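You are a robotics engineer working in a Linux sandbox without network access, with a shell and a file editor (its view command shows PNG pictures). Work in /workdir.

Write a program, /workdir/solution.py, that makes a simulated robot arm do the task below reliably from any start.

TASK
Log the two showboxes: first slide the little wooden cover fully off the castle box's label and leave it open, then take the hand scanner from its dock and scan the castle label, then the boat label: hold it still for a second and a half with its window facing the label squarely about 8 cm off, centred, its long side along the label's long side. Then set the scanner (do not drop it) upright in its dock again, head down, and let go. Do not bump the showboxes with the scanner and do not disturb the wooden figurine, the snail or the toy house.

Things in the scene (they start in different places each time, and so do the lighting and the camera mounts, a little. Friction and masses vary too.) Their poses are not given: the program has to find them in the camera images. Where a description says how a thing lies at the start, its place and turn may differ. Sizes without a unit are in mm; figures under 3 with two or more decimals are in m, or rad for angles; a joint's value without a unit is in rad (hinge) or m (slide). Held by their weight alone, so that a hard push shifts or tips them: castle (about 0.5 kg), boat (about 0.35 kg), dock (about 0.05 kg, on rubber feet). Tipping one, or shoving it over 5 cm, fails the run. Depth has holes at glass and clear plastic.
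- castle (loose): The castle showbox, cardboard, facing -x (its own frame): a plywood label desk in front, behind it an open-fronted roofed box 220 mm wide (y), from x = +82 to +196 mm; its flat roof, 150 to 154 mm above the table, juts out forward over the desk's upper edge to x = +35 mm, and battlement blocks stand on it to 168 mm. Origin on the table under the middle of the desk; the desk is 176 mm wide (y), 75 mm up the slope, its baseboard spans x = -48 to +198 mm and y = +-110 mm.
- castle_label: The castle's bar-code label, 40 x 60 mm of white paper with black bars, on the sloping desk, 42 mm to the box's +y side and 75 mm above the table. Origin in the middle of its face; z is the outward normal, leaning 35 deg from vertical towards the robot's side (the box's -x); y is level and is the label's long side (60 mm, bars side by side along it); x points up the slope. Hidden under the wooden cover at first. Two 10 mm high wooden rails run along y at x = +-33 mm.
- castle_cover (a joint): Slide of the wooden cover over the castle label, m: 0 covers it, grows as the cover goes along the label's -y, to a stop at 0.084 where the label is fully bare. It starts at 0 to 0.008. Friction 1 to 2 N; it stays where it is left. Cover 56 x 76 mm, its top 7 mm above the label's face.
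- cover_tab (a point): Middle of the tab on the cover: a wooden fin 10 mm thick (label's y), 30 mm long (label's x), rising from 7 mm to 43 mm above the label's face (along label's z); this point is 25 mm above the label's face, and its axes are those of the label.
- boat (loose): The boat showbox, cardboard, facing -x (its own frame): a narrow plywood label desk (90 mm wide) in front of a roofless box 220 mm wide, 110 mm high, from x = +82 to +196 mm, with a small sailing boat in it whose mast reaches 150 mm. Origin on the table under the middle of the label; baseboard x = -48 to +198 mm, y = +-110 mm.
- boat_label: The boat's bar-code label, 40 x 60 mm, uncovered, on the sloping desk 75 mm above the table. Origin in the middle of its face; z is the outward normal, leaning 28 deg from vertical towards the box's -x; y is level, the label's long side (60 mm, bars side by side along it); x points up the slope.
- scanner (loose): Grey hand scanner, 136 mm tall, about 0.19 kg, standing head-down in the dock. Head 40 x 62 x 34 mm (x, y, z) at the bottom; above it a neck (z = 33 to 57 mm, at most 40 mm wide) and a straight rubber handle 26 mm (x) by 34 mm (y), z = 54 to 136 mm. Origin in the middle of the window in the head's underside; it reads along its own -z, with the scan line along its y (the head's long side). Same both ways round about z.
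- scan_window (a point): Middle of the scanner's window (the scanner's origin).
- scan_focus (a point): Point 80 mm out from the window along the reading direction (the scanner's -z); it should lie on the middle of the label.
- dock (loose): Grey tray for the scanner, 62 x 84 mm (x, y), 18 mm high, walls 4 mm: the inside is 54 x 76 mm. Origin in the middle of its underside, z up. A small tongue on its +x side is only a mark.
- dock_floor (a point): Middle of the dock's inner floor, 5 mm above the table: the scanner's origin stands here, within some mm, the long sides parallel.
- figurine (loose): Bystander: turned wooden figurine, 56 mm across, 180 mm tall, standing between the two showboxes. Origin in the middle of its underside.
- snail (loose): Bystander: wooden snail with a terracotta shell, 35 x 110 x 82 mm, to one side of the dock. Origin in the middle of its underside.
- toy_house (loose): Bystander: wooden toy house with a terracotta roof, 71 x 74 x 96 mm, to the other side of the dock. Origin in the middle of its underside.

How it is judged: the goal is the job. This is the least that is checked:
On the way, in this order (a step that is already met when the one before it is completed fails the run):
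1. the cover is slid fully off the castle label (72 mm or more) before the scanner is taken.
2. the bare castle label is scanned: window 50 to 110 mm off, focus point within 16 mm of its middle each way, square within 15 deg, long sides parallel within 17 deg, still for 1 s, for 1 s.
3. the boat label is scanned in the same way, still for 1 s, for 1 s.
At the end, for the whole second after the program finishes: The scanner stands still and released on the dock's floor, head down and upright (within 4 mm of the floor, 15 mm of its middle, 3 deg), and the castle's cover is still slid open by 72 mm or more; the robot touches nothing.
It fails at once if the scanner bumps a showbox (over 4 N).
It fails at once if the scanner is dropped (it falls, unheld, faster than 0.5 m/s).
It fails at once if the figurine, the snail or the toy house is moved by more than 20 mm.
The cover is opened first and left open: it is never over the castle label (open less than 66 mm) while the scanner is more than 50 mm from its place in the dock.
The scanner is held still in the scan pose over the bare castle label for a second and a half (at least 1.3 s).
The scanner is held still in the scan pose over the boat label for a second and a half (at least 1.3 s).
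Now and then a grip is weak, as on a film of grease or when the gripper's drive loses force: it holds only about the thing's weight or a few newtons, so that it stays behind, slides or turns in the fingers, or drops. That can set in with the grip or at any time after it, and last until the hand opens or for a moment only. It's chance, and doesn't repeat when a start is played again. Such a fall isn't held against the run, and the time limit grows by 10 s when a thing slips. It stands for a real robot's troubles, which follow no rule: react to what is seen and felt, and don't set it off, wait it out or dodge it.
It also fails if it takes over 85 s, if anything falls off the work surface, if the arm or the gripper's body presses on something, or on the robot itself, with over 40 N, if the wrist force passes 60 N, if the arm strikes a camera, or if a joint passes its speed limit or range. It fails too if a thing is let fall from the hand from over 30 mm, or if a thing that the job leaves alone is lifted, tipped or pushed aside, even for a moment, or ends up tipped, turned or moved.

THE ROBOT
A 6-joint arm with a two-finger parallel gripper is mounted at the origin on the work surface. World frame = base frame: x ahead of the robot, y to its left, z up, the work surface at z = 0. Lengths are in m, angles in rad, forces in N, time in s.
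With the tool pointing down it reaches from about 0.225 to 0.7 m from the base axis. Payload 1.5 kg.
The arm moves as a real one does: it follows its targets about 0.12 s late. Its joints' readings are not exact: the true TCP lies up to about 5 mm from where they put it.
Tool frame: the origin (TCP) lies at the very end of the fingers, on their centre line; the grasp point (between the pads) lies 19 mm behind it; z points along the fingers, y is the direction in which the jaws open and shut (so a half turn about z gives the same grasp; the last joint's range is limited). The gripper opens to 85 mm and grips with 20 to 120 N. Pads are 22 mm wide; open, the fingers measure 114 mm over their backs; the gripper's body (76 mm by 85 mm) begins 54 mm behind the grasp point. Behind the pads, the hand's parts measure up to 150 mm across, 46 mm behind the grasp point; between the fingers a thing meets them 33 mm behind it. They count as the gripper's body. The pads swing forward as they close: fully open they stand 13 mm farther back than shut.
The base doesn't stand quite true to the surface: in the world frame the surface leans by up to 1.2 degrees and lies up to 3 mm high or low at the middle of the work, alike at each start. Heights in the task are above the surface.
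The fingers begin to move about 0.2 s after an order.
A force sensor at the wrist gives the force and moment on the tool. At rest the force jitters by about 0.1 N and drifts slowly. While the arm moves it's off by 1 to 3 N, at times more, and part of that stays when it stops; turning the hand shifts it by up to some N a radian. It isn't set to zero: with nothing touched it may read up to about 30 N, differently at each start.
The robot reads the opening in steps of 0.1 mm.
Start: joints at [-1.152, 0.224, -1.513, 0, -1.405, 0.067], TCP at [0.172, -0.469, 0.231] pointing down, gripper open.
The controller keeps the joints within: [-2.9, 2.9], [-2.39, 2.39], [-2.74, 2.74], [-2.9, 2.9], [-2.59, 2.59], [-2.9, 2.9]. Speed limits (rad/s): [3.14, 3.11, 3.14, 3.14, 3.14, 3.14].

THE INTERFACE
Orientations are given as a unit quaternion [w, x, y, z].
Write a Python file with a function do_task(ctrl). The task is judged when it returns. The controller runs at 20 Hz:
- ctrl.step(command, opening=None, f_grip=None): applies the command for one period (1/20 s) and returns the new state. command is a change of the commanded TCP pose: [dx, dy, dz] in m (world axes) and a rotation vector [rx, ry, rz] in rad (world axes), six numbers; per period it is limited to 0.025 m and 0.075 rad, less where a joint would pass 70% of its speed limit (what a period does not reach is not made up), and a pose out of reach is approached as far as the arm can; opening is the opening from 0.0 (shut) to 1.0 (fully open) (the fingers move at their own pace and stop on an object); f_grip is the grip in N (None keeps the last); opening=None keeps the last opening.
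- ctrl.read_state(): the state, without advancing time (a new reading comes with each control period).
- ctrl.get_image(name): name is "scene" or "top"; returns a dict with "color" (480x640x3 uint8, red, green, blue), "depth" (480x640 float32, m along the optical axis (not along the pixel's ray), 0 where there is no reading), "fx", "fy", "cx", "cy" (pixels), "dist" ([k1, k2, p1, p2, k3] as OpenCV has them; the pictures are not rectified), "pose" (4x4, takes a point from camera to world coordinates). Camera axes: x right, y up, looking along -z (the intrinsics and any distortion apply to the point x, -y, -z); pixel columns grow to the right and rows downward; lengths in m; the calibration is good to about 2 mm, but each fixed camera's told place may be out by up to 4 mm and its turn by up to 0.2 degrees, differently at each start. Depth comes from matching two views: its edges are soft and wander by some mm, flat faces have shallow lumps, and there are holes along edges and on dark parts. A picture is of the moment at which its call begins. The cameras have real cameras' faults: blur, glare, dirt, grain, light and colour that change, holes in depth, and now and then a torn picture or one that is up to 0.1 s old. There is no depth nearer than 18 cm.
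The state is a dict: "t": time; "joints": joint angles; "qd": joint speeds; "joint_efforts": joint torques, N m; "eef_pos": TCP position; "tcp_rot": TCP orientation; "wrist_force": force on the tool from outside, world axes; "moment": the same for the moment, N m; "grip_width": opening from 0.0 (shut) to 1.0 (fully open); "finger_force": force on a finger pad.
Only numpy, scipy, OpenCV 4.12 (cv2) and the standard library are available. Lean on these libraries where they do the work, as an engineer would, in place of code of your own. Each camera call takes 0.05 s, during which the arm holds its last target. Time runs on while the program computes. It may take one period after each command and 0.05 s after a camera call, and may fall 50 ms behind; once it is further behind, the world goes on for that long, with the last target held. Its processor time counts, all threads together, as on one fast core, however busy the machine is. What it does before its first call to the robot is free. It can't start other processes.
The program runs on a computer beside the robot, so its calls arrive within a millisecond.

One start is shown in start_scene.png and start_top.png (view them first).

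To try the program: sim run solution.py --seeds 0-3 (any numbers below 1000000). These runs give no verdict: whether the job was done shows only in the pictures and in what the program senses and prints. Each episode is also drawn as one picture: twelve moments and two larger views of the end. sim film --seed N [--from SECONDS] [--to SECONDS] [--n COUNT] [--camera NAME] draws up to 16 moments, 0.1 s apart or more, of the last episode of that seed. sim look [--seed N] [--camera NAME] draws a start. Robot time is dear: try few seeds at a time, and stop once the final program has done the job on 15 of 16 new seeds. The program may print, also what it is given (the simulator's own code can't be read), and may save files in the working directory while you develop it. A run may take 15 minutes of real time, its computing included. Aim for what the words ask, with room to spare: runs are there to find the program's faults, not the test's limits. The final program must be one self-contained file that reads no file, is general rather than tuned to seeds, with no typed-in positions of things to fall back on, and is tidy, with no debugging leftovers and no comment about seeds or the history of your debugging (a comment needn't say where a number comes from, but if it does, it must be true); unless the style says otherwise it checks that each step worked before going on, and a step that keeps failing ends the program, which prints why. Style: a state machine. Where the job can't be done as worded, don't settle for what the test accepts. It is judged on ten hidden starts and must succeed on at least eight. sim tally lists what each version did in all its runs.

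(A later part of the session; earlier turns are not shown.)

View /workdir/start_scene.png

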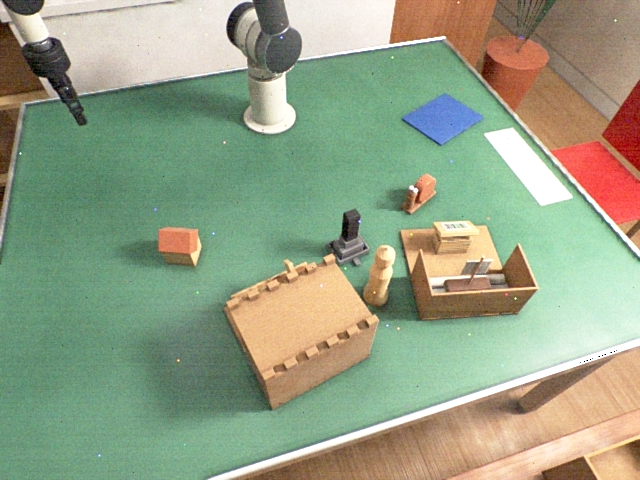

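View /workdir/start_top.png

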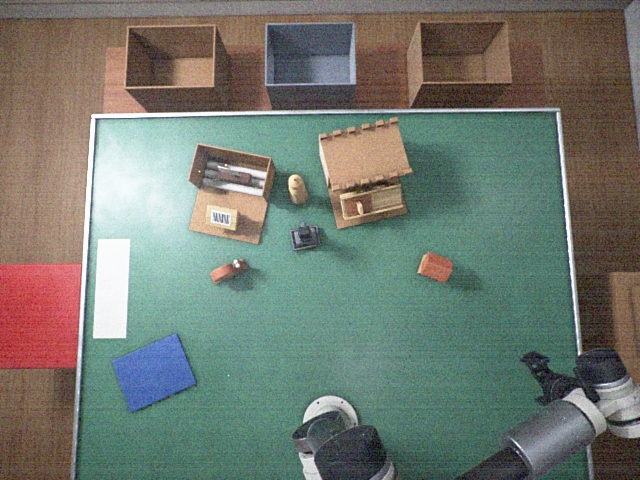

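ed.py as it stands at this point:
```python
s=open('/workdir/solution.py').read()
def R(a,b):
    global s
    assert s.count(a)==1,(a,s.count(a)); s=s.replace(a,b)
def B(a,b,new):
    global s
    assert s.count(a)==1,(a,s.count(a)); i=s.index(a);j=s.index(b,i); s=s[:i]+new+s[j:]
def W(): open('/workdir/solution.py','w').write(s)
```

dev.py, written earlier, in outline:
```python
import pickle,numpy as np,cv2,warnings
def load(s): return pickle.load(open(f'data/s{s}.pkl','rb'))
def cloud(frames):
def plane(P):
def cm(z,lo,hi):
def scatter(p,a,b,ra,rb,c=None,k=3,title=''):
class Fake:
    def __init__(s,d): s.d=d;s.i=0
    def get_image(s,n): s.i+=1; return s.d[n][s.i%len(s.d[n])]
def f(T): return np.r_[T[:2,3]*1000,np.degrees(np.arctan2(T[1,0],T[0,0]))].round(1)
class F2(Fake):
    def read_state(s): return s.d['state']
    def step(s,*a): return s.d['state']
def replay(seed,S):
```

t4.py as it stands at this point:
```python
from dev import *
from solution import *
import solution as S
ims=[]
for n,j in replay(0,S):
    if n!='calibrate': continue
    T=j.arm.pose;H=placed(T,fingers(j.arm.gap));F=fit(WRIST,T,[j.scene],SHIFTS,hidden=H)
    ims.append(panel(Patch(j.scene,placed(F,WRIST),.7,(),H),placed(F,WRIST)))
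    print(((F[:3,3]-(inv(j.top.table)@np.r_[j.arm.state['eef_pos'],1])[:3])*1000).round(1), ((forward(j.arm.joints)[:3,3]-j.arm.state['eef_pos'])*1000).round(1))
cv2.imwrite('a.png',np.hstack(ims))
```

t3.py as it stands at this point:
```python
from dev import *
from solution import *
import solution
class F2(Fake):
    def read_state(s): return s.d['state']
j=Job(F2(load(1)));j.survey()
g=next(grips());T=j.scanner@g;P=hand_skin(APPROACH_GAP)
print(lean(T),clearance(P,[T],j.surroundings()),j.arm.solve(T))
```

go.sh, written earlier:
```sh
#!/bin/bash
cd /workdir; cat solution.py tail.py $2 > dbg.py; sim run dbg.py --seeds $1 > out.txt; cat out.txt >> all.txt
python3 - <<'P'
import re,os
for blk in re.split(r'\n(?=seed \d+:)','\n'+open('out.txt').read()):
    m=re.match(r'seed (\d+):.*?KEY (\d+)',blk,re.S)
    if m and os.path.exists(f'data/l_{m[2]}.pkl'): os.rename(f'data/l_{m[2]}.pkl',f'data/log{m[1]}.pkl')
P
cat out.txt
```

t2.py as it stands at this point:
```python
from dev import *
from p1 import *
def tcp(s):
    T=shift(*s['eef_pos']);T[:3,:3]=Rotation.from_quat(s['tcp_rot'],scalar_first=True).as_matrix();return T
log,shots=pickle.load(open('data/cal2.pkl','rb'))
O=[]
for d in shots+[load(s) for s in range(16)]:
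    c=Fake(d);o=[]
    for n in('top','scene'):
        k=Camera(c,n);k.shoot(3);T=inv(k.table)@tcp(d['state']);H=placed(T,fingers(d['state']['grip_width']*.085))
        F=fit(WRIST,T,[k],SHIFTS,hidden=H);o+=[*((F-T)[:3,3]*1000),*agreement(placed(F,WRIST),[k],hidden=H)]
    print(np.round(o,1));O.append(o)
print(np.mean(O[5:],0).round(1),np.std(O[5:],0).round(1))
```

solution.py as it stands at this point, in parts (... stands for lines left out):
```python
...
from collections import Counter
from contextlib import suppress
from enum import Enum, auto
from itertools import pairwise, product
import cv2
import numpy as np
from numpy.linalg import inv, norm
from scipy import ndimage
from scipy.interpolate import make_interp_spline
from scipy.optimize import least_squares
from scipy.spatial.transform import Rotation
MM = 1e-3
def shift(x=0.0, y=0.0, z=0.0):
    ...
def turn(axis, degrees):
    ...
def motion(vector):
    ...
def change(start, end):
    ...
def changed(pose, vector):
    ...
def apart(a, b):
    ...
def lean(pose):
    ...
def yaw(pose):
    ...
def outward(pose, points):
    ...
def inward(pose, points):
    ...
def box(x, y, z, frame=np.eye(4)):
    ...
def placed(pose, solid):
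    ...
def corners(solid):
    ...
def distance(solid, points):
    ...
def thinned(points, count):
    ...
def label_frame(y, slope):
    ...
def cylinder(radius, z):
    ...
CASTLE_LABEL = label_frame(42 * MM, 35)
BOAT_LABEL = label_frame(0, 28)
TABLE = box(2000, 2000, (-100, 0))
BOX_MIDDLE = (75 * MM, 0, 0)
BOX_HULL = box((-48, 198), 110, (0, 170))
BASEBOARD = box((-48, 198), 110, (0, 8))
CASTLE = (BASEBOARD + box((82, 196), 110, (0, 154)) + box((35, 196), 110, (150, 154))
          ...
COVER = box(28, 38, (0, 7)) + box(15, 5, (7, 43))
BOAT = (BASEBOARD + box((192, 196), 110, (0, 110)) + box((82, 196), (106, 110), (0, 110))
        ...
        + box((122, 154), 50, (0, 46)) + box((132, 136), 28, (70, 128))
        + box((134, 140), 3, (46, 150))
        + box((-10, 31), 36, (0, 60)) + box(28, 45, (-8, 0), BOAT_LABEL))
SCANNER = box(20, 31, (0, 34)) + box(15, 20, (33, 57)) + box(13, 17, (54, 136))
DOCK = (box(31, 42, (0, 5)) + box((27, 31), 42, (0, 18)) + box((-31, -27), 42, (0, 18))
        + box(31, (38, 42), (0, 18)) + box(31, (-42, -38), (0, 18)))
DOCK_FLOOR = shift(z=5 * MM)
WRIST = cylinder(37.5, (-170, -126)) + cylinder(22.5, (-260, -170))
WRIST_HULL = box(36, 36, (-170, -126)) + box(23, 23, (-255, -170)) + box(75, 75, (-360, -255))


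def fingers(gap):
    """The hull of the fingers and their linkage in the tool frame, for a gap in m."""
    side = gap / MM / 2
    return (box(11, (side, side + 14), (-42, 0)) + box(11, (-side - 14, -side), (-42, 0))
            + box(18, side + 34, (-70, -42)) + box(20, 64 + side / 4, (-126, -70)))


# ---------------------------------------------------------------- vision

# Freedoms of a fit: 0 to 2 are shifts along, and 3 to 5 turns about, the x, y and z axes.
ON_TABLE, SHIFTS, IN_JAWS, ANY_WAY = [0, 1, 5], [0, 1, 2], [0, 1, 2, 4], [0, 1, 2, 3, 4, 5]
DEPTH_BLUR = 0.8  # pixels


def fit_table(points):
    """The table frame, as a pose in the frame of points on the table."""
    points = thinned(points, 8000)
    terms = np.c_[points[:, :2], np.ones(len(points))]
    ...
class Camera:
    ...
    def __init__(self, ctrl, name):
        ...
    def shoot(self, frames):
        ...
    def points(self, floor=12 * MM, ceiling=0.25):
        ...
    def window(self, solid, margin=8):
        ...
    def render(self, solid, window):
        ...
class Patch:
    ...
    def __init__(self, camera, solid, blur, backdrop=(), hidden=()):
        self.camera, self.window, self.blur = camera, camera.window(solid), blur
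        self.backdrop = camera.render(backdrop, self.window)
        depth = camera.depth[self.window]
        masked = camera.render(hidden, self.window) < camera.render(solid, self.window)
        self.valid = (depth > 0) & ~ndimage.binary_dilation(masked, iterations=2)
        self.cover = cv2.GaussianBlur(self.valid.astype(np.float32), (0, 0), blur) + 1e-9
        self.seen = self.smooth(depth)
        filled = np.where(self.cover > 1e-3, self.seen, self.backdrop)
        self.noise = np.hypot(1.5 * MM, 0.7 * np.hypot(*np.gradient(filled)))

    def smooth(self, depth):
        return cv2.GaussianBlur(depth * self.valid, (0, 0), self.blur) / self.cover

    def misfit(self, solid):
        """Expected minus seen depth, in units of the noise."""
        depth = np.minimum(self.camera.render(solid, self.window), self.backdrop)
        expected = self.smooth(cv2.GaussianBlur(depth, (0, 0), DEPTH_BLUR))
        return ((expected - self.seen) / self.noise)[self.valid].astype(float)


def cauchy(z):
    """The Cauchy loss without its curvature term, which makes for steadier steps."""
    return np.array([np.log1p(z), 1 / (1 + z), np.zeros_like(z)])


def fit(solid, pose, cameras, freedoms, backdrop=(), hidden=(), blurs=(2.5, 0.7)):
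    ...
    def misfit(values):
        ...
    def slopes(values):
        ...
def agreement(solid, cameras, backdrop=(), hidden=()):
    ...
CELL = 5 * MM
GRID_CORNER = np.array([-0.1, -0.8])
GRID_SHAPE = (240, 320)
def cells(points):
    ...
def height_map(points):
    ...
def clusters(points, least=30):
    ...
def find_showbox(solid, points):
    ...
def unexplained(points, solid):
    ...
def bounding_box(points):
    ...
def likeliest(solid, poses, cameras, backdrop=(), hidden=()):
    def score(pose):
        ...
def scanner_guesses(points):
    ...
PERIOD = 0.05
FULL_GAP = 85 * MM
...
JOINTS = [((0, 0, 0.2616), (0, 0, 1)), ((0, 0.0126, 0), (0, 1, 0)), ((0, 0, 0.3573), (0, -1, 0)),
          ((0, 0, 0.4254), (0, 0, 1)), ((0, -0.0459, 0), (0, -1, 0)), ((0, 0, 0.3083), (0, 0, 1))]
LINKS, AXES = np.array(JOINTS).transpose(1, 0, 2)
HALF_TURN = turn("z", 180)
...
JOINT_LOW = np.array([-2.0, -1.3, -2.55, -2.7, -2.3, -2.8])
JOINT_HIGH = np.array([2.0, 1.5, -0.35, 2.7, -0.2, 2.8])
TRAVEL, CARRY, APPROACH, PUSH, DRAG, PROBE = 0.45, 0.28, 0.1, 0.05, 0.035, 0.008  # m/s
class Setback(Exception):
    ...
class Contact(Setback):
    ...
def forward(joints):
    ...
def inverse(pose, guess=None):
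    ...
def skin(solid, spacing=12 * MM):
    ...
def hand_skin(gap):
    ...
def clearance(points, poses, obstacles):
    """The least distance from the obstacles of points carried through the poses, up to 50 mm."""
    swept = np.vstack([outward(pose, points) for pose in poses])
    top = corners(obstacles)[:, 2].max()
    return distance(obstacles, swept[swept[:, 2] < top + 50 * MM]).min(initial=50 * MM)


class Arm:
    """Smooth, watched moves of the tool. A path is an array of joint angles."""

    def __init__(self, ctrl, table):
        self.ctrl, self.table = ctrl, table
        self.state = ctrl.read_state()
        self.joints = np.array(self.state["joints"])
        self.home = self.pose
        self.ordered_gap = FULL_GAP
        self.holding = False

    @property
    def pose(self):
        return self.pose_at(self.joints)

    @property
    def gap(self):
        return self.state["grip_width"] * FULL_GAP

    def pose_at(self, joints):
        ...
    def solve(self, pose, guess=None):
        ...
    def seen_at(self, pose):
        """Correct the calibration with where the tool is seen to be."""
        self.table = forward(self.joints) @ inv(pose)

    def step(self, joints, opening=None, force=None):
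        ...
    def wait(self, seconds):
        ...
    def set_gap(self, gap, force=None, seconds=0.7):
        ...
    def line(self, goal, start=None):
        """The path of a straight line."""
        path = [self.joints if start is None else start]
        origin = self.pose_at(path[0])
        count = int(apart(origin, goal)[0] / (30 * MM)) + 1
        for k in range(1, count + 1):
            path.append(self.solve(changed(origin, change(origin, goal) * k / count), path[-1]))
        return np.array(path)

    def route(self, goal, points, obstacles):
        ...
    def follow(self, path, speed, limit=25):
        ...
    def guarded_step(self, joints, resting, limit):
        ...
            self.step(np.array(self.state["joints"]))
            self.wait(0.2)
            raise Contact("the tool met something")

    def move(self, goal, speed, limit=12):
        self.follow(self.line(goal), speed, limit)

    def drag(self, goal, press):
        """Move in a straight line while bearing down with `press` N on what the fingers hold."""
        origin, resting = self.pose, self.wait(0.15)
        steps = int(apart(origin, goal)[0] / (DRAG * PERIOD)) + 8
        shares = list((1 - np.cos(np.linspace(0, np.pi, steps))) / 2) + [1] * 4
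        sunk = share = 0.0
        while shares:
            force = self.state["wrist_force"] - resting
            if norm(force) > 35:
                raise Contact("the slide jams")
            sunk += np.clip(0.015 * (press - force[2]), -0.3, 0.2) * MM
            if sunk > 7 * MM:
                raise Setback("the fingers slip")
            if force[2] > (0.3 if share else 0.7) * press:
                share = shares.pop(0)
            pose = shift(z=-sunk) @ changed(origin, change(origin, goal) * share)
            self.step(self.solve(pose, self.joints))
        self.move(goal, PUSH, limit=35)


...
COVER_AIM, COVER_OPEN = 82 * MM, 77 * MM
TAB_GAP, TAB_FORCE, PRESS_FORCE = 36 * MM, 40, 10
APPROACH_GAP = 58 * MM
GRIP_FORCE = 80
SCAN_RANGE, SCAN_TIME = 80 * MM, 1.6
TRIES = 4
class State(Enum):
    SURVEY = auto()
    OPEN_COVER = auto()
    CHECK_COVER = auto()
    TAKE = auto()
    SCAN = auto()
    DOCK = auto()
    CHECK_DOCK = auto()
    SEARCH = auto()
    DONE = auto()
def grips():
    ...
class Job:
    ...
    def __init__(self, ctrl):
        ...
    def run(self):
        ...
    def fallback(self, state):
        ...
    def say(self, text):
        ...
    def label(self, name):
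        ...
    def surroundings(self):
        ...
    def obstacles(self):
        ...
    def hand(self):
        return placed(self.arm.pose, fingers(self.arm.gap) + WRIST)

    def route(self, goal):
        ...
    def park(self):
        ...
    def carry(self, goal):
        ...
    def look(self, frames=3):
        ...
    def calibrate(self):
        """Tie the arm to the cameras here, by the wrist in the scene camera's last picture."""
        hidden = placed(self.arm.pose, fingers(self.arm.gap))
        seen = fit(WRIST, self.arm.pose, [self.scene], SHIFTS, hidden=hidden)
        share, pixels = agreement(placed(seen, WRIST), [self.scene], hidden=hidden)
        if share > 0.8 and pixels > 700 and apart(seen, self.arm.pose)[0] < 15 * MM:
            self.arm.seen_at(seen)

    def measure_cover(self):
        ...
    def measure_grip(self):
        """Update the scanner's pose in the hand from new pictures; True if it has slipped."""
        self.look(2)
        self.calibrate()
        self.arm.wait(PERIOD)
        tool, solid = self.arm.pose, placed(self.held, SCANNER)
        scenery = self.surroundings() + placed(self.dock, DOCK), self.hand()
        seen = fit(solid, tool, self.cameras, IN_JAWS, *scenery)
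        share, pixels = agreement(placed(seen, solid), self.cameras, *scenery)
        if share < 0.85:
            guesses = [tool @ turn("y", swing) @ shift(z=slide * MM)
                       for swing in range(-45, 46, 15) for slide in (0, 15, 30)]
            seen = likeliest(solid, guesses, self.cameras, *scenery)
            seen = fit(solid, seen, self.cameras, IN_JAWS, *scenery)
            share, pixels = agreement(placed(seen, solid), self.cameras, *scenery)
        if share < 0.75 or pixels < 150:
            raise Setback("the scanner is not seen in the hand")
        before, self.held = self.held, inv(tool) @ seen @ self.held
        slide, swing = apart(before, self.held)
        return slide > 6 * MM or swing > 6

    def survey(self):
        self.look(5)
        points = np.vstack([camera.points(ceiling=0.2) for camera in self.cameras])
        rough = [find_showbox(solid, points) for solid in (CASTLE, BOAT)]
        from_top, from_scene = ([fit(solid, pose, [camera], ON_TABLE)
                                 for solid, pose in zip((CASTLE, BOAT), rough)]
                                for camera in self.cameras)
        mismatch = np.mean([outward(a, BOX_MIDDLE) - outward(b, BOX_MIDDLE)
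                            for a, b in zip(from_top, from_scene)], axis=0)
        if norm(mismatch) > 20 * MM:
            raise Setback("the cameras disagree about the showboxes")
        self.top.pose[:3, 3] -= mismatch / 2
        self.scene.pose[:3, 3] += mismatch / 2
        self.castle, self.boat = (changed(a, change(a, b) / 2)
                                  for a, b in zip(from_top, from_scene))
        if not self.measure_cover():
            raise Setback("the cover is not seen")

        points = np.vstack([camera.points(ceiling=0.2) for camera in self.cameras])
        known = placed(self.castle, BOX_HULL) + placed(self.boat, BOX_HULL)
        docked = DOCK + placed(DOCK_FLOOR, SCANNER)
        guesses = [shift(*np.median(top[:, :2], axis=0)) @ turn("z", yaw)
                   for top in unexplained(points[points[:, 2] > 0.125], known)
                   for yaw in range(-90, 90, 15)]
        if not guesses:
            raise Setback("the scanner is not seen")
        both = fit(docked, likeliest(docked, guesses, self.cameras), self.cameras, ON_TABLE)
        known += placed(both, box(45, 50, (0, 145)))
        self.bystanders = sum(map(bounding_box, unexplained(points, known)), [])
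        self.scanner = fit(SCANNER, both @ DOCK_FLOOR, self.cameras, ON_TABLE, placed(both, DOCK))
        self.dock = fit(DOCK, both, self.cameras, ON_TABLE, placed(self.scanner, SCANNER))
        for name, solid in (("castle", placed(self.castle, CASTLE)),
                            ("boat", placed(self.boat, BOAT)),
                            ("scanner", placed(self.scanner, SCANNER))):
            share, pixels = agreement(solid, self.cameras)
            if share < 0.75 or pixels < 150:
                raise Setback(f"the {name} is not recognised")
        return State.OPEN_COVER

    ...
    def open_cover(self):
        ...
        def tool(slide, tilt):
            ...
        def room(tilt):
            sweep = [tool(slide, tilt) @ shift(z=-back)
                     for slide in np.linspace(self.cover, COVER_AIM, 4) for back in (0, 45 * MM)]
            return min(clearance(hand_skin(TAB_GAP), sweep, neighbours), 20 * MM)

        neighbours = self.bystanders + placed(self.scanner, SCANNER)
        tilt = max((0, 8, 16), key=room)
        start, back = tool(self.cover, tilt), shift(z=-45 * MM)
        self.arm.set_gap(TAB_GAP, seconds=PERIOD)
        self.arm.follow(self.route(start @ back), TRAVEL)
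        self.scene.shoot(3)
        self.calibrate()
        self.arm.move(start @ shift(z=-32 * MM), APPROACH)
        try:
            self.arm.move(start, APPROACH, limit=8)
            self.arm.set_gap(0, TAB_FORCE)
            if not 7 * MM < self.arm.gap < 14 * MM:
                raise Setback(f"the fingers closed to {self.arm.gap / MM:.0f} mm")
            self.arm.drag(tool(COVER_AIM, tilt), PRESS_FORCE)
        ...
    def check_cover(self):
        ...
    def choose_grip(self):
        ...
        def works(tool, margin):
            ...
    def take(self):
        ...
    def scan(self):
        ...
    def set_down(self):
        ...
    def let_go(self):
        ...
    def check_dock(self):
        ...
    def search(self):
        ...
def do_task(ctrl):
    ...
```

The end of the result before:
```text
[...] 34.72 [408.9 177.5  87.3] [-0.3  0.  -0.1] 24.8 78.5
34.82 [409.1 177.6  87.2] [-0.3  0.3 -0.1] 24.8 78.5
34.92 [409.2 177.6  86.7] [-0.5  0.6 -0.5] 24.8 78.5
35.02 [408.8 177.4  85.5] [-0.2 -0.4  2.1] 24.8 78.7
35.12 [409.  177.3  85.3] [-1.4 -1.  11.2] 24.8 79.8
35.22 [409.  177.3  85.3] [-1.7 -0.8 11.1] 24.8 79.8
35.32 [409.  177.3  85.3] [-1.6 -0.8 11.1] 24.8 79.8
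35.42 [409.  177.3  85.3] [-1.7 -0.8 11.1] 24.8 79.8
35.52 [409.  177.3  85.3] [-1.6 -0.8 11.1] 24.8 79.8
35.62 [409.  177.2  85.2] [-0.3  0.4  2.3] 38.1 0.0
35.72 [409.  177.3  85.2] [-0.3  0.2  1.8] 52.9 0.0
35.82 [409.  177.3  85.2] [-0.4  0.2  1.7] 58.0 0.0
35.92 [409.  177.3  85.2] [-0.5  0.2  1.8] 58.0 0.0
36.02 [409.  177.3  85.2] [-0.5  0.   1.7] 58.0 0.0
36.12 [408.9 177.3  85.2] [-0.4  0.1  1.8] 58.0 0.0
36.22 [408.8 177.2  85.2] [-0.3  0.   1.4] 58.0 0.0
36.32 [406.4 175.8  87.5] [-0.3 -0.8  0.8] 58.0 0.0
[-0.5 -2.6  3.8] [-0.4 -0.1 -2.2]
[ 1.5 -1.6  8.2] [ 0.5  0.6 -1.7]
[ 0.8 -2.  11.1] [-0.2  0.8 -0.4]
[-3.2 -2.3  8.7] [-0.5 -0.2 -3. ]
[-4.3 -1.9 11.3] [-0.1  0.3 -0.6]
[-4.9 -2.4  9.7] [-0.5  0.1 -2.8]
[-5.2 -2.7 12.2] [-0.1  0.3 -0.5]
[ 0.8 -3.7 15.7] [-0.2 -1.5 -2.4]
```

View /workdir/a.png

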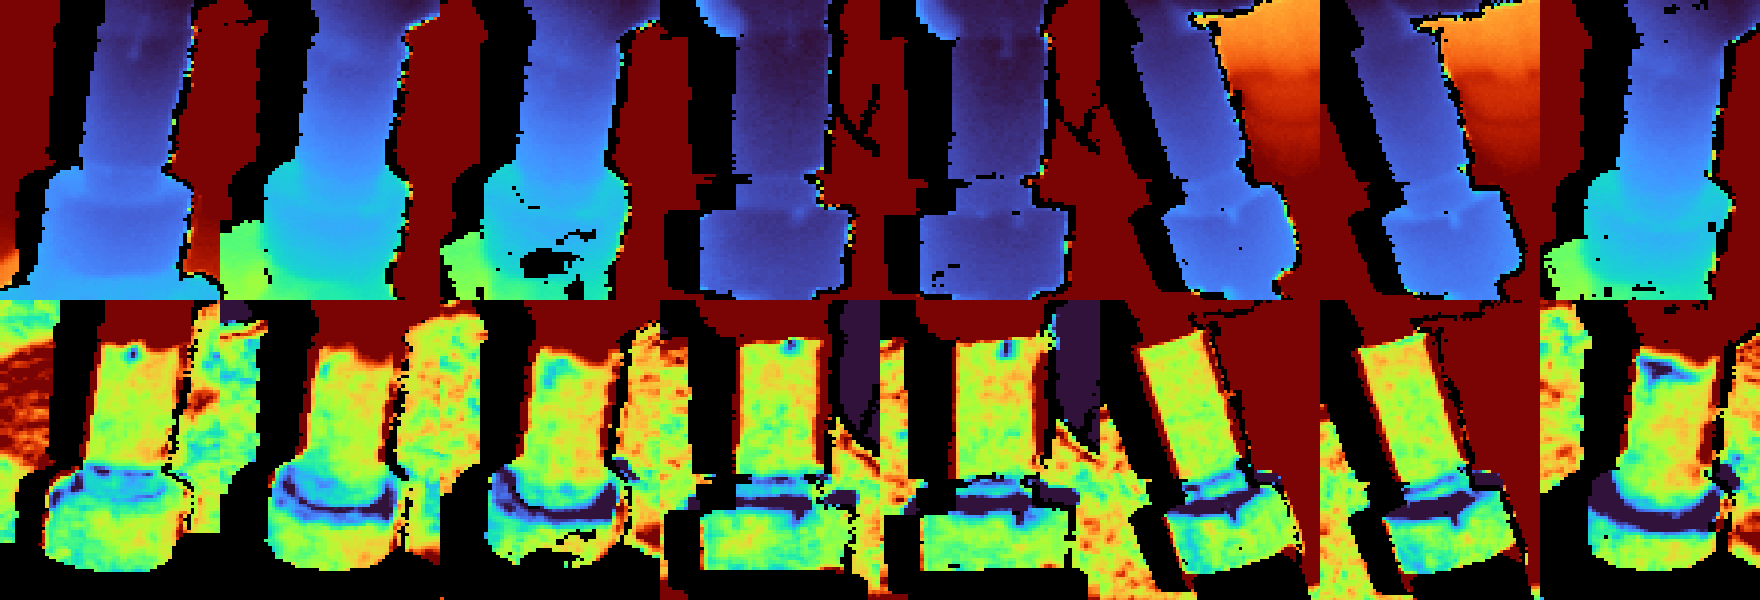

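```bash
cd /workdir; python3 - <<'E'
from ed import *
R('WRIST = cylinder(37.5, (-170, -126)) + cylinder(22.5, (-260, -170))\nWRIST_HULL = box(36, 36, (-170, -126)) + box(23, 23, (-255, -170)) + box(75, 75, (-360, -255))',
'''WRIST = cylinder(37.5, (-170, -126)) + cylinder(20, (-192, -170)) + cylinder(23, (-260, -192))
WRIST_END = box(30, 30, (-330, -245))
WRIST_HULL = box(36, 36, (-170, -126)) + box(23, 23, (-255, -170)) + box(75, 75, (-360, -255))''')
B('        self.seen = self.smooth(depth)','def cauchy','''        self.seen = self.smooth(depth)
        slope = np.max([np.hypot(*np.gradient(d)) for d in (self.seen, self.expect(solid))], axis=0)
        self.noise = np.hypot(1.5 * MM, 0.7 * slope)

    def smooth(self, depth):
        return cv2.GaussianBlur(depth * self.valid, (0, 0), self.blur) / self.cover

    def expect(self, solid):
        depth = np.minimum(self.camera.render(solid, self.window), self.backdrop)
        return self.smooth(cv2.bilateralFilter(depth, 5, DEPTH_JUMP, DEPTH_BLUR))

    def misfit(self, solid):
        """Expected minus seen depth, in units of the noise."""
        return ((self.expect(solid) - self.seen) / self.noise)[self.valid].astype(float)


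''')
R('DEPTH_BLUR = 0.8  # pixels','DEPTH_BLUR, DEPTH_JUMP = 0.9, 0.2  # depth is blurred (pixels), but less across large jumps (m)')
R('''    @property
    def gap(self):''','''    @property
    def actual(self):
        """The tool's pose by the joint readings, which may lag some mm behind the command."""
        return self.pose_at(self.ctrl.read_state()["joints"])

    @property
    def gap(self):''')
R('self.table = forward(self.joints) @ inv(pose)','self.table = self.table @ self.actual @ inv(pose)')
B('        hidden = placed(self.arm.pose, fingers','            self.arm.seen_at','''        tool = self.arm.actual
        hidden = placed(tool, fingers(self.arm.gap) + WRIST_END)
        seen = fit(WRIST, tool, [self.scene], SHIFTS, hidden=hidden, blurs=(1.5, 0.7))
        share, pixels = agreement(placed(seen, WRIST), [self.scene], hidden=hidden)
        if share > 0.9 and pixels > 500 and apart(seen, tool)[0] < 15 * MM:
''')
R('return placed(self.arm.pose, fingers(self.arm.gap) + WRIST)','return placed(self.arm.actual, fingers(self.arm.gap) + WRIST_HULL)')
R('''        self.arm.wait(PERIOD)
        tool, solid = self.arm.pose, placed''','''        tool, solid = self.arm.actual, placed''')
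R('''        if share < 0.75 or pixels < 150:
            raise Setback("the scanner is not seen in''','''        self.arm.wait(PERIOD)
        if share < 0.75 or pixels < 150:
            raise Setback("the scanner is not seen in''')
R('def drag(self, goal, press):','def drag(self, goal, press, resting):')
R('origin, resting = self.pose, self.wait(0.15)','origin = self.pose')
R('        self.move(goal, PUSH, limit=35)\n','')
R('            self.arm.set_gap(0, TAB_FORCE)','            resting = self.arm.wait(0.15)\n            self.arm.set_gap(0, TAB_FORCE, 0.5)')
R('PRESS_FORCE)','PRESS_FORCE, resting)')
W()
E
cat > t4.py <<'E'
from dev import *
from solution import *
import solution as S
ims=[]
def one(k,st):
    T=inv(k.table)@forward(st['joints']);F=T;o=[]
    for i in range(3):
        H=placed(F,fingers(st['grip_width']*.085)+WRIST_END);F=fit(WRIST,F,[k],SHIFTS,hidden=H,blurs=(1.5,.7));o.append(((F-T)[:3,3]*1000).round(1))
    print(*o,np.round(agreement(placed(F,WRIST),[k],hidden=H),2))
    ims.append(panel(Patch(k,placed(F,WRIST),.7,(),H),placed(F,WRIST)));return o[-1]
for n,j in replay(0,S):
    if n=='calibrate': one(j.scene,j.arm.state)
cv2.imwrite('a.png',np.hstack(ims));print();O=[]
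for d in pickle.load(open('data/cal2.pkl','rb'))[1]+[load(s) for s in range(16)]:
    k=Camera(Fake(d),'scene');k.shoot(3);O.append(one(k,d['state']))
print(np.mean(O[5:],0))
E
export OMP_NUM_THREADS=1 OPENBLAS_NUM_THREADS=1; python3 t4.py
```

View /workdir/a.png

```text
[ 1.1 -2.   4.4] [ 1.1 -2.   4.4] [ 1.1 -2.   4.4] [   0.99 1694.  ]
[ 1.9 -1.1  5.6] [ 1.8 -1.1  6. ] [ 1.8 -1.1  6. ] [   0.98 1393.  ]
[ 2.  -1.2  6. ] [ 1.9 -1.3  6.4] [ 1.9 -1.3  6.4] [   0.97 1195.  ]
[ 1.7 -1.   4.8] [ 1.8 -1.4  5.4] [ 1.8 -1.4  5.4] [   0.99 1611.  ]
[ 2.4 -2.1  5.5] [ 2.1 -2.2  5.7] [ 2.1 -2.2  5.7] [   0.99 1592.  ]
[ 0.  -0.7  4.1] [-0.1 -0.8  4.4] [-0.3 -1.1  4.7] [   0.98 2017.  ]
[ 0.6 -0.7  3.6] [ 0.2 -1.1  4.1] [ 0.2 -1.2  4.3] [   0.98 1989.  ]
[ 2.7 -2.   4.6] [ 2.7 -2.   4.6] [ 2.7 -2.   4.6] [   0.97 1285.  ]

[-0.3 -4.3 -0.5] [-0.3 -4.3 -0.5] [-0.3 -4.3 -0.5] [   0.99 2897.  ]
[ 0.6 -4.  -0.7] [ 0.6 -4.  -0.7] [ 0.6 -4.  -0.7] [   0.99 2171.  ]
[ 0.6 -3.9 -0.6] [ 0.3 -4.2 -0.6] [ 0.4 -4.3 -0.5] [   0.98 2169.  ]
[-1.4 -3.9 -1.2] [-1.5 -4.  -0.9] [-1.5 -4.1 -0.9] [   0.97 1804.  ]
[-1.2 -4.  -0.8] [-1.1 -4.  -0.8] [-1.1 -4.1 -0.8] [   0.98 1827.  ]
[-4.9 -1.6  3.4] [-4.8 -1.5  4.1] [-4.8 -1.4  4.3] [   1. 1948.]
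[-1.3 -2.6 -0.4] [-1.4 -2.4 -0.8] [-1.4 -2.4 -0.9] [   0.99 1185.  ]
[-5.8  0.4 -3.5] [-5.8  0.4 -3.5] [-5.8  0.4 -3.5] [   0.99 1984.  ]
[-0.3 -0.1 -0.1] [-0.3 -0.2 -0.1] [-0.4 -0.2 -0.1] [   0.99 2008.  ]
[-6.8 -2.2  3.8] [-7.  -2.3  4.5] [-7.  -2.3  4.5] [   0.99 1750.  ]
[ 2.2 -2.9  4.4] [ 2.2 -2.9  4.9] [ 2.2 -2.9  4.9] [   0.98 1871.  ]
[ 1.2 -0.7  1.2] [ 1.4 -0.8  1.1] [ 1.4 -0.8  1. ] [   0.99 1517.  ]
[-4.4  1.3  3.1] [-4.7  2.   3.4] [-4.9  2.4  3.4] [   0.99 1458.  ]
[ 1.9 -1.1 -1. ] [ 1.9 -1.1 -1. ] [ 1.9 -1.1 -1. ] [   1. 2018.]
[-6.3 -0.4 -2.6] [-6.4 -0.4 -2.6] [-6.4 -0.4 -2.6] [   0.99 1420.  ]
[-1.   5.2 -0.8] [-1.   5.2 -0.8] [-1.   5.2 -0.8] [   0.99 1279.  ]
[-0.4 -1.8  1.9] [-0.4 -1.9  1.9] [-0.3 -2.   1.9] [   0.99 1982.  ]
[-2.1 -0.4 -1.4] [-2.  -0.3 -1.4] [-2.1 -0.3 -1.5] [   0.99 1979.  ]
[-5.8 -0.8 -1.5] [-5.8 -0.8 -1.5] [-5.8 -0.8 -1.6] [   0.99 1940.  ]
[-3.3 -0.6 -2. ] [-3.4 -0.6 -2.1] [-3.4 -0.6 -2.1] [   0.99 1824.  ]
[-1.4  0.4 -0.5] [-1.4  0.4 -0.6] [-1.4  0.5 -0.7] [   0.99 1309.  ]
[-2.45    -0.41875  0.325  ]
```

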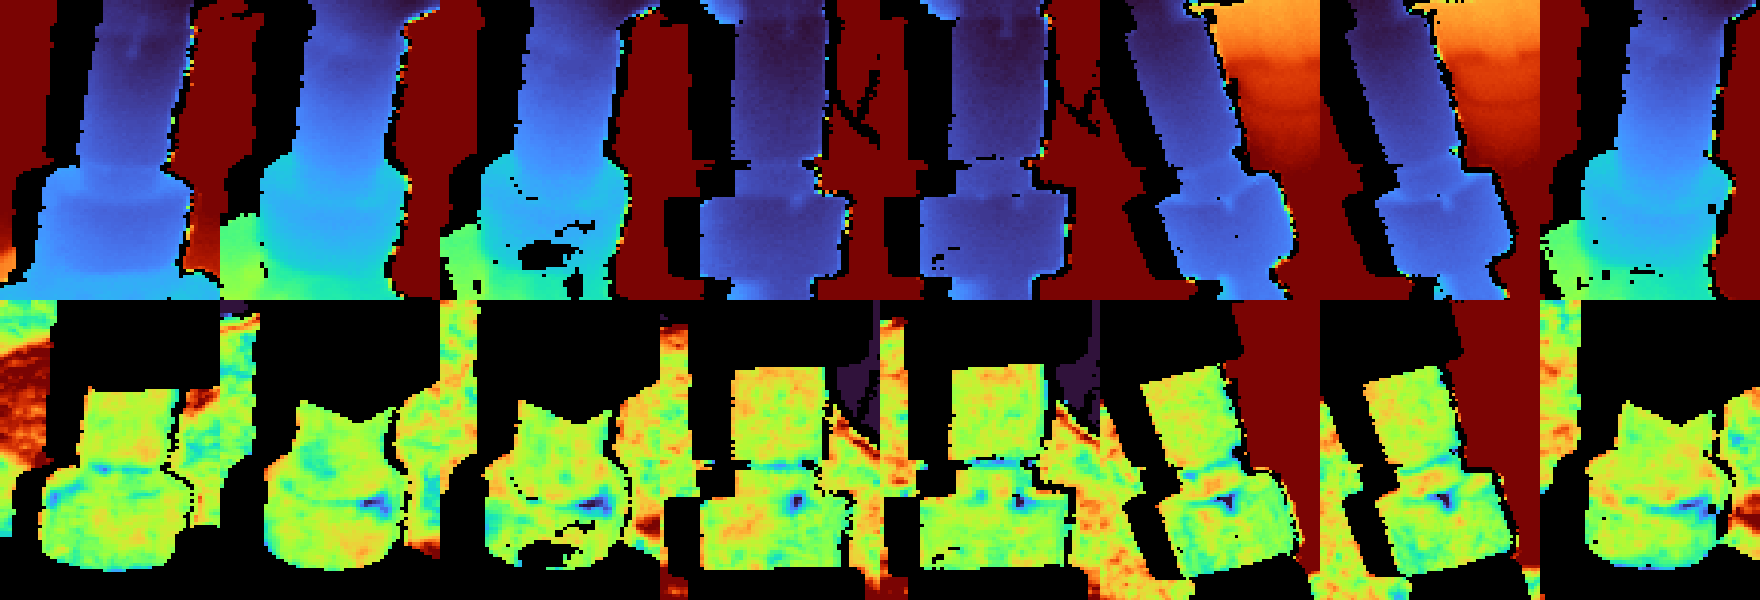

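```bash
cd /workdir; cat > t3.py <<'E'
from dev import *
from solution import *
for s in range(16):
    j=Job(F2(load(s)));j.survey();j.arm.ordered_gap=APPROACH_GAP
    g,p=j.choose_grip()
    print(s,f(j.castle),f(j.boat),f(j.scanner),f(j.dock)-f(j.scanner),round(j.cover*1000,1),[(h*2000).round().astype(int).tolist() for _,h in j.bystanders],round(yaw(g)),round(180-lean(g)),round(1000*clearance(hand_skin(APPROACH_GAP),[j.scanner@g],j.surroundings())))
E
export OMP_NUM_THREADS=1 OPENBLAS_NUM_THREADS=1; python3 t3.py; ./go.sh 1-4
```

```text
0 [617.6 216.4 -13.9] [ 561.8 -108.2    6.2] [406.2 173.8  26.9] [ 4.2  0.1 -2.7] 6.4 [[36, 106, 83], [73, 79, 98], [60, 52, 180]] 90 0 50
1 [ 621.5 -318.3   12.9] [636.2 179.7  -2.6] [515.5  87.6 -16.2] [-1.1  1.1  3.2] 7.8 [[82, 74, 97], [39, 112, 84], [58, 62, 182]] 90 0 49
2 [607.5 205.1 -11.6] [ 676.6 -118.1  -12.9] [506.  -21.5  -4.3] [-0.6  0.9 -0.4] 0.2 [[79, 72, 99], [111, 42, 83], [58, 60, 180]] 90 0 50
3 [ 659.  -171.1    2.5] [674.  128.   -9.6] [467.3 -76.9  -3.2] [ 0.  -1.2 -0.9] 5.9 [[82, 78, 99], [38, 108, 84], [60, 58, 180]] 90 0 19
4 [660.  143.2 -11.9] [ 613.5 -294.9   -9.3] [518.1  32.6  -3.3] [-1.5 -1.6 -2.1] 1.0 [[40, 111, 85], [69, 89, 99], [57, 61, 180]] 90 0 15
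5 [ 533.6 -170.    -6.1] [619.3 296.3 -13.1] [550.   41.4  -3.7] [-2.9 -2.1 -1.2] 0.7 [[39, 104, 83], [76, 83, 99], [53, 62, 180]] 0 0 36
6 [541.6 289.9  -3.6] [ 639.3 -248.2   -4.9] [ 505.7 -131.5  -34.4] [-3.4  0.3  0.9] 2.6 [[80, 72, 98], [43, 111, 83], [57, 58, 181]] 90 0 50
7 [ 664.7 -133.3   -7.7] [660.9 232.8   9.2] [ 528.8 -132.8  -12.6] [ 0.8 -0.3 -4.2] 3.8 [[115, 39, 85], [82, 72, 99], [56, 61, 180]] 90 0 50
8 [625.4 283.6   8.4] [ 697.8 -110.4   -3.9] [ 569.  -159.5  -23.7] [ 1.2 -2.5  1.5] 2.9 [[106, 38, 83], [81, 77, 101], [56, 60, 179]] 90 0 50
9 [ 601.3 -267.5    8. ] [592.3 224.9  12.1] [483.   67.9 -35. ] [-2.6 -1.6  1. ] -0.0 [[71, 83, 99], [38, 113, 85], [59, 57, 182]] 90 0 50
10 [587.5 111.3 -10.1] [ 635.6 -239.2    9.4] [448.1 126.    4.5] [-0.9 -2.6 -0.4] 5.9 [[80, 78, 99], [111, 38, 85], [56, 60, 180]] 90 0 50
11 [534.6 249.5 -13.2] [ 542.8 -303.9  -10.6] [ 550.9 -105.6    9.8] [1.5 2.8 0.7] 0.7 [[78, 81, 97], [116, 41, 85], [53, 60, 180]] 90 0 50
12 [ 546.7 -197.7   -9.3] [692.6 117.9 -11. ] [ 424.4 -206.8  -28.8] [2.  0.4 0.2] 2.4 [[78, 79, 98], [110, 38, 86], [55, 58, 180]] 90 0 49
13 [ 645.9 -261.2   -6.9] [681.7 215.3 -14.3] [457.6 -75.3 -29.8] [-0.7 -2.5  1.1] 0.5 [[43, 107, 84], [73, 80, 98], [61, 57, 183]] 90 0 50
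14 [ 574.8 -285.3   10.4] [701.3 153.8   6.6] [418.  128.2   8.9] [-1.6  0.   0.2] -0.7 [[74, 79, 100], [38, 110, 85], [59, 61, 180]] 90 0 50
15 [615.9 311.8 -13. ] [ 701.6 -151.2   -4.5] [457.  167.9   4.9] [-2.3  2.2 -0.4] 6.9 [[75, 84, 97], [44, 110, 84], [63, 56, 179]] 90 0 50
seed 1: ran (37.96 s, 2.91 s of it while the program computed)
  peaks (forces smoothed over 0.04 s; joint_speed as a share of its limit): {'wrist_N': 12.41, 'joint_speed': 0.64}
  printed:
          . 1.7 measure_cover 7.7 [ 621.5 -318.3    0.    12.9    0. ] (1.0, 398)
          . 2.0 survey [515.8  87.6   5.  -16.4   0. ] [514.5  89.5   0.  -13.1   0. ] 3 (1.0, 1193)
          . 4.2 calibrate [-3.8 -1.4 -2.7] (1.0, 2134)
          . 11.9 measure_cover 79.6 [ 626.3 -318.5    0.    12.8    0. ] (1.0, 385)
     11.3 s  cover open by 80 mm
          . 14.4 calibrate [ 2.6 -1.2  2.4] (0.97, 1691)
          . 18.0 calibrate [ 0.4  0.4 -1. ] (0.98, 1615)
          . 18.1 measure_grip [-1.6 -0.3 -0.6] [-0.1  0.   0. ] 24.8 (1.0, 597)
     18.1 s  scanner taken
          . 21.6 calibrate [-1.4  0.1 -0.5] (0.99, 2399)
          . 21.8 measure_grip [-0.2  1.9  0.5] [0.5 0.  0. ] 24.8 (0.99, 1577)
          . 24.1 calibrate [-0.6  0.2 -0.6] (0.99, 2416)
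          . 24.2 measure_grip [ 0.  -0.2 -0.4] [ 0.2 -0.   0. ] 24.8 (1.0, 1587)
     24.2 s  castle scanned, seen 1 mm and 0 deg from the ideal pose
          . 27.7 calibrate [2.  0.  1.3] (0.99, 1962)
          . 27.8 measure_grip [-0.2 -1.1  0.1] [-0.4 -0.  -0. ] 24.8 (1.0, 1253)
          . 30.1 calibrate [-0.1  0.   0. ] (0.98, 1944)
          . 30.1 measure_grip [-0.9 -0.8 -1.1] [ 0.2 -0.   0. ] 24.8 (1.0, 1262)
     30.1 s  boat scanned, seen 2 mm and 0 deg from the ideal pose
          . 31.5 calibrate [ 0.3 -0.1 -0.3] (0.98, 1578)
          . 31.6 measure_grip [1.  2.3 1. ] [ 3.1 -0.  -0. ] 24.8 (0.97, 579)
     35.8 s  scanner docked, seen 2 mm from the middle
          . 36.1 check_dock [512.2  88.8   5.  -13.5   0. ] [514.5  89.5   0.  -13.1   0. ] (1.0, 851)
          . 36.6 measure_cover 79.6 [ 626.3 -318.6    0.    12.7    0. ] (1.0, 397)
     35.8 s  cover open by 80 mm
     35.8 s  done
    KEY 35534128
seed 2: ran (38.49 s, 2.89 s of it while the program computed)
  peaks (forces smoothed over 0.04 s; joint_speed as a share of its limit): {'wrist_N': 21.66, 'joint_speed': 0.49}
  printed:
          . 1.6 measure_cover 0.2 [607.4 204.9   0.  -11.5   0. ] (1.0, 373)
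          . 1.9 survey [506.  -21.4   5.   -7.3   0. ] [505.5 -20.6   0.   -5.2   0. ] 3 (1.0, 1129)
          . 5.1 calibrate [-1.5 -0.6  1.4] (0.99, 1452)
          . 13.1 measure_cover 81.3 [609.6 205.6   0.  -11.8   0. ] (0.99, 327)
     12.5 s  cover open by 81 mm
          . 15.8 calibrate [-0.2  0.3  0.2] (0.97, 1610)
          . 19.4 calibrate [ 0.9 -1.2  0.2] (0.97, 1535)
          . 19.5 measure_grip [-2.  -0.4 -1.4] [-0.9  0.   0. ] 25.3 (1.0, 548)
     19.5 s  scanner taken
          . 22.0 calibrate [-0.5  0.8  0.1] (0.98, 1550)
          . 22.2 measure_grip [ 1.9 -1.  -0. ] [ 0.1 -0.   0. ] 25.3 (0.99, 1334)
          . 24.4 calibrate [ 0.2 -0.1  0.3] (0.98, 1502)
          . 24.6 measure_grip [-0.4  0.6 -0.5] [ 0.7 -0.   0. ] 25.3 (0.99, 1357)
     24.6 s  castle scanned, seen 2 mm and 1 deg from the ideal pose
          . 27.7 calibrate [-0.2  0.2 -0. ] (0.98, 2273)
          . 27.8 measure_grip [-0.7  0.1  0.9] [-0.3  0.  -0. ] 25.3 (0.99, 1047)
          . 30.1 calibrate [-0.5  0.1 -0.6] (0.98, 2253)
          . 30.2 measure_grip [ 0.3 -0.6 -0.2] [ 0.3  0.  -0. ] 25.3 (1.0, 1042)
     30.2 s  boat scanned, seen 1 mm and 0 deg from the ideal pose
          . 31.7 calibrate [ 1.4 -1.2  0.4] (0.96, 1413)
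          . 31.8 measure_grip [-0.9  2.3 -0.8] [ 0.5 -0.   0. ] 25.3 (1.0, 551)
     36.3 s  scanner docked, seen 1 mm from the middle
          . 36.6 check_dock [505.2 -20.    5.    0.4   0. ] [505.5 -20.6   0.   -5.2   0. ] (1.0, 696)
          . 37.1 measure_cover 81.0 [609.5 205.8   0.  -11.9   0. ] (1.0, 340)
     36.3 s  cover open by 81 mm
     36.3 s  done
    KEY 36481084
seed 3: ran (38.11 s, 3.06 s of it while the program computed)
  peaks (forces smoothed over 0.04 s; joint_speed as a share of its limit): {'wrist_N': 11.87, 'joint_speed': 0.39}
  printed:
          . 1.7 measure_cover 6.1 [ 659.1 -171.1    0.     2.4    0. ] (1.0, 381)
          . 1.9 survey [467.2 -77.    5.   -4.    0. ] [467.3 -77.9   0.   -4.    0. ] 3 (1.0, 1114)
          . 4.2 calibrate [-1.8 -2.6  0.8] (1.0, 1819)
          . 12.0 measure_cover 79.3 [ 663.  -171.8    0.     2.5    0. ] (1.0, 369)
     11.4 s  cover open by 79 mm
          . 14.5 calibrate [ 1.1 -0.9  0.6] (0.98, 1593)
          . 18.0 calibrate [ 0.3  0.1 -0.7] (0.98, 1535)
          . 18.1 measure_grip [-2.   0.8 -1.3] [ 1.3 -0.  -0. ] 25.0 (1.0, 547)
     18.1 s  scanner taken
          . 20.5 calibrate [-0.3 -0.  -0.1] (0.98, 1970)
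          . 20.6 measure_grip [ 0.2 -0.5  2. ] [-1.1 -0.  -0. ] 25.0 (1.0, 1250)
          . 22.9 calibrate [-0.4 -0.1 -0.2] (0.99, 2001)
          . 23.1 measure_grip [ 0.1 -0.5 -0.8] [-0.1 -0.   0. ] 25.0 (1.0, 1263)
     23.1 s  castle scanned, seen 1 mm and 0 deg from the ideal pose
          . 25.8 calibrate [0.5 0.2 0.6] (0.97, 2001)
          . 25.9 measure_grip [ 0.8 -2.  -0.3] [-0.6 -0.  -0. ] 25.0 (1.0, 1249)
          . 28.3 calibrate [-0.1 -0.  -0.4] (0.97, 1973)
          . 28.4 measure_grip [-0.7  0.3 -0.5] [-0.  0. -0.] 25.0 (1.0, 1126)
     28.4 s  boat scanned, seen 1 mm and 0 deg from the ideal pose
          . 31.3 calibrate [ 0.6 -0.1  0.9] (0.98, 1522)
          . 31.5 measure_grip [-0.5  1.6  0.9] [ 0.1 -0.   0. ] 25.0 (1.0, 548)
     35.8 s  scanner docked, seen 2 mm from the middle
          . 36.2 check_dock [469.  -78.2   5.   -4.2   0. ] [467.3 -77.9   0.   -4.    0. ] (1.0, 663)
          . 36.7 measure_cover 78.5 [ 663.  -172.     0.     2.5    0. ] (1.0, 340)
     35.8 s  cover open by 79 mm
     35.8 s  done
    KEY 37913152
seed 4: ran (59.08 s, 3.63 s of it while the program computed)
  peaks (forces smoothed over 0.04 s; joint_speed as a share of its limit): {'wrist_N': 23.32, 'joint_speed': 0.49}
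  printed:
          . 1.6 measure_cover 1.2 [660.  143.1   0.  -11.9   0. ] (1.0, 382)
          . 1.8 survey [518.1  32.7   5.   -3.6   0. ] [516.6  31.2   0.   -5.3   0. ] 3 (1.0, 987)
          . 5.1 calibrate [-4.1 -0.1  0.1] (1.0, 1565)
          . 13.1 measure_cover 83.2 [662.3 143.2   0.  -12.1   0. ] (1.0, 308)
     12.6 s  cover open by 83 mm
          . 15.9 calibrate [ 0.7 -0.4  1. ] (0.98, 1617)
          . 19.4 calibrate [ 0.5 -1.4 -0.2] (0.97, 1517)
          . 19.5 measure_grip [ -2.5   2.9 -25.2] [ 1.2 -0.  -0. ] 24.2 (0.99, 303)
     19.5 s  TAKE failed: the scanner slid in the fingers
          . 20.4 calibrate [0.3 0.1 0.4] (0.97, 1610)
          . 20.5 measure_grip [-0.1 -1.   1.8] [-1.1  0.  -0. ] 24.2 (1.0, 464)
     24.8 s  scanner docked, seen 2 mm from the middle
          . 25.1 check_dock [517.8  29.2   5.   -2.1   0. ] [516.6  31.2   0.   -5.3   0. ] (1.0, 611)
          . 25.6 measure_cover 83.2 [662.4 143.5   0.  -12.1   0. ] (1.0, 54)
          . 29.0 measure_cover 83.1 [662.4 143.5   0.  -12.1   0. ] (1.0, 371)
     28.4 s  cover open by 83 mm
          . 32.0 calibrate [-0.9  0.  -0.7] (0.97, 1605)
          . 35.5 calibrate [ 0.8 -0.   0.9] (0.98, 1486)
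          . 35.6 measure_grip [-2.7  2.  -2.2] [ 0.8 -0.   0. ] 24.9 (1.0, 363)
     35.6 s  scanner taken
          . 37.6 calibrate [-0.7  0.2 -0.4] (0.98, 1709)
          . 37.7 measure_grip [ 1.1 -0.8  0.8] [-0.9  0.   0. ] 24.9 (1.0, 1313)
          . 40.0 calibrate [-0.2  0.1 -0. ] (0.98, 1709)
          . 40.1 measure_grip [-0.1 -0.2 -0.2] [-0.1  0.   0. ] 24.9 (1.0, 1329)
     40.1 s  castle scanned, seen 0 mm and 0 deg from the ideal pose
          . 43.7 calibrate [-0.4 -0.   0.2] (0.98, 2372)
          . 43.7 measure_grip [-0.4  0.4  1.3] [-0.2  0.   0. ] 24.9 (1.0, 1475)
          . 46.0 calibrate [-0.3  0.  -0.2] (0.98, 2389)
          . 46.1 measure_grip [-0.1  0.3 -0.5] [ 0.5  0.  -0. ] 24.9 (1.0, 1477)
     46.1 s  boat scanned, seen 1 mm and 0 deg from the ideal pose
          . 49.0 calibrate [ 2.  -0.8  0.7] (0.96, 1523)
          . 49.1 measure_grip [-0.6  0.3 -2.1] [ 1.6 -0.   0. ] 24.9 (0.99, 311)
     53.5 s  scanner docked, seen 2 mm from the middle
          . 53.8 check_dock [516.9  29.5   5.   -5.8   0. ] [516.6  31.2   0.   -5.3   0. ] (1.0, 559)
          . 54.4 measure_cover 83.1 [662.3 143.2   0.  -12.    0. ] (1.0, 53)
          . 57.7 measure_cover 83.7 [662.4 143.3   0.  -12.1   0. ] (1.0, 371)
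     57.1 s  cover open by 84 mm
     57.1 s  done
    KEY 35745957
seed 1 drawn, picture: /workdir/pics/film_24_1.png
seed 2 drawn, picture: /workdir/pics/film_24_2.png
seed 3 drawn, picture: /workdir/pics/film_24_3.png
seed 4 drawn, picture: /workdir/pics/film_24_4.png
4 run
```

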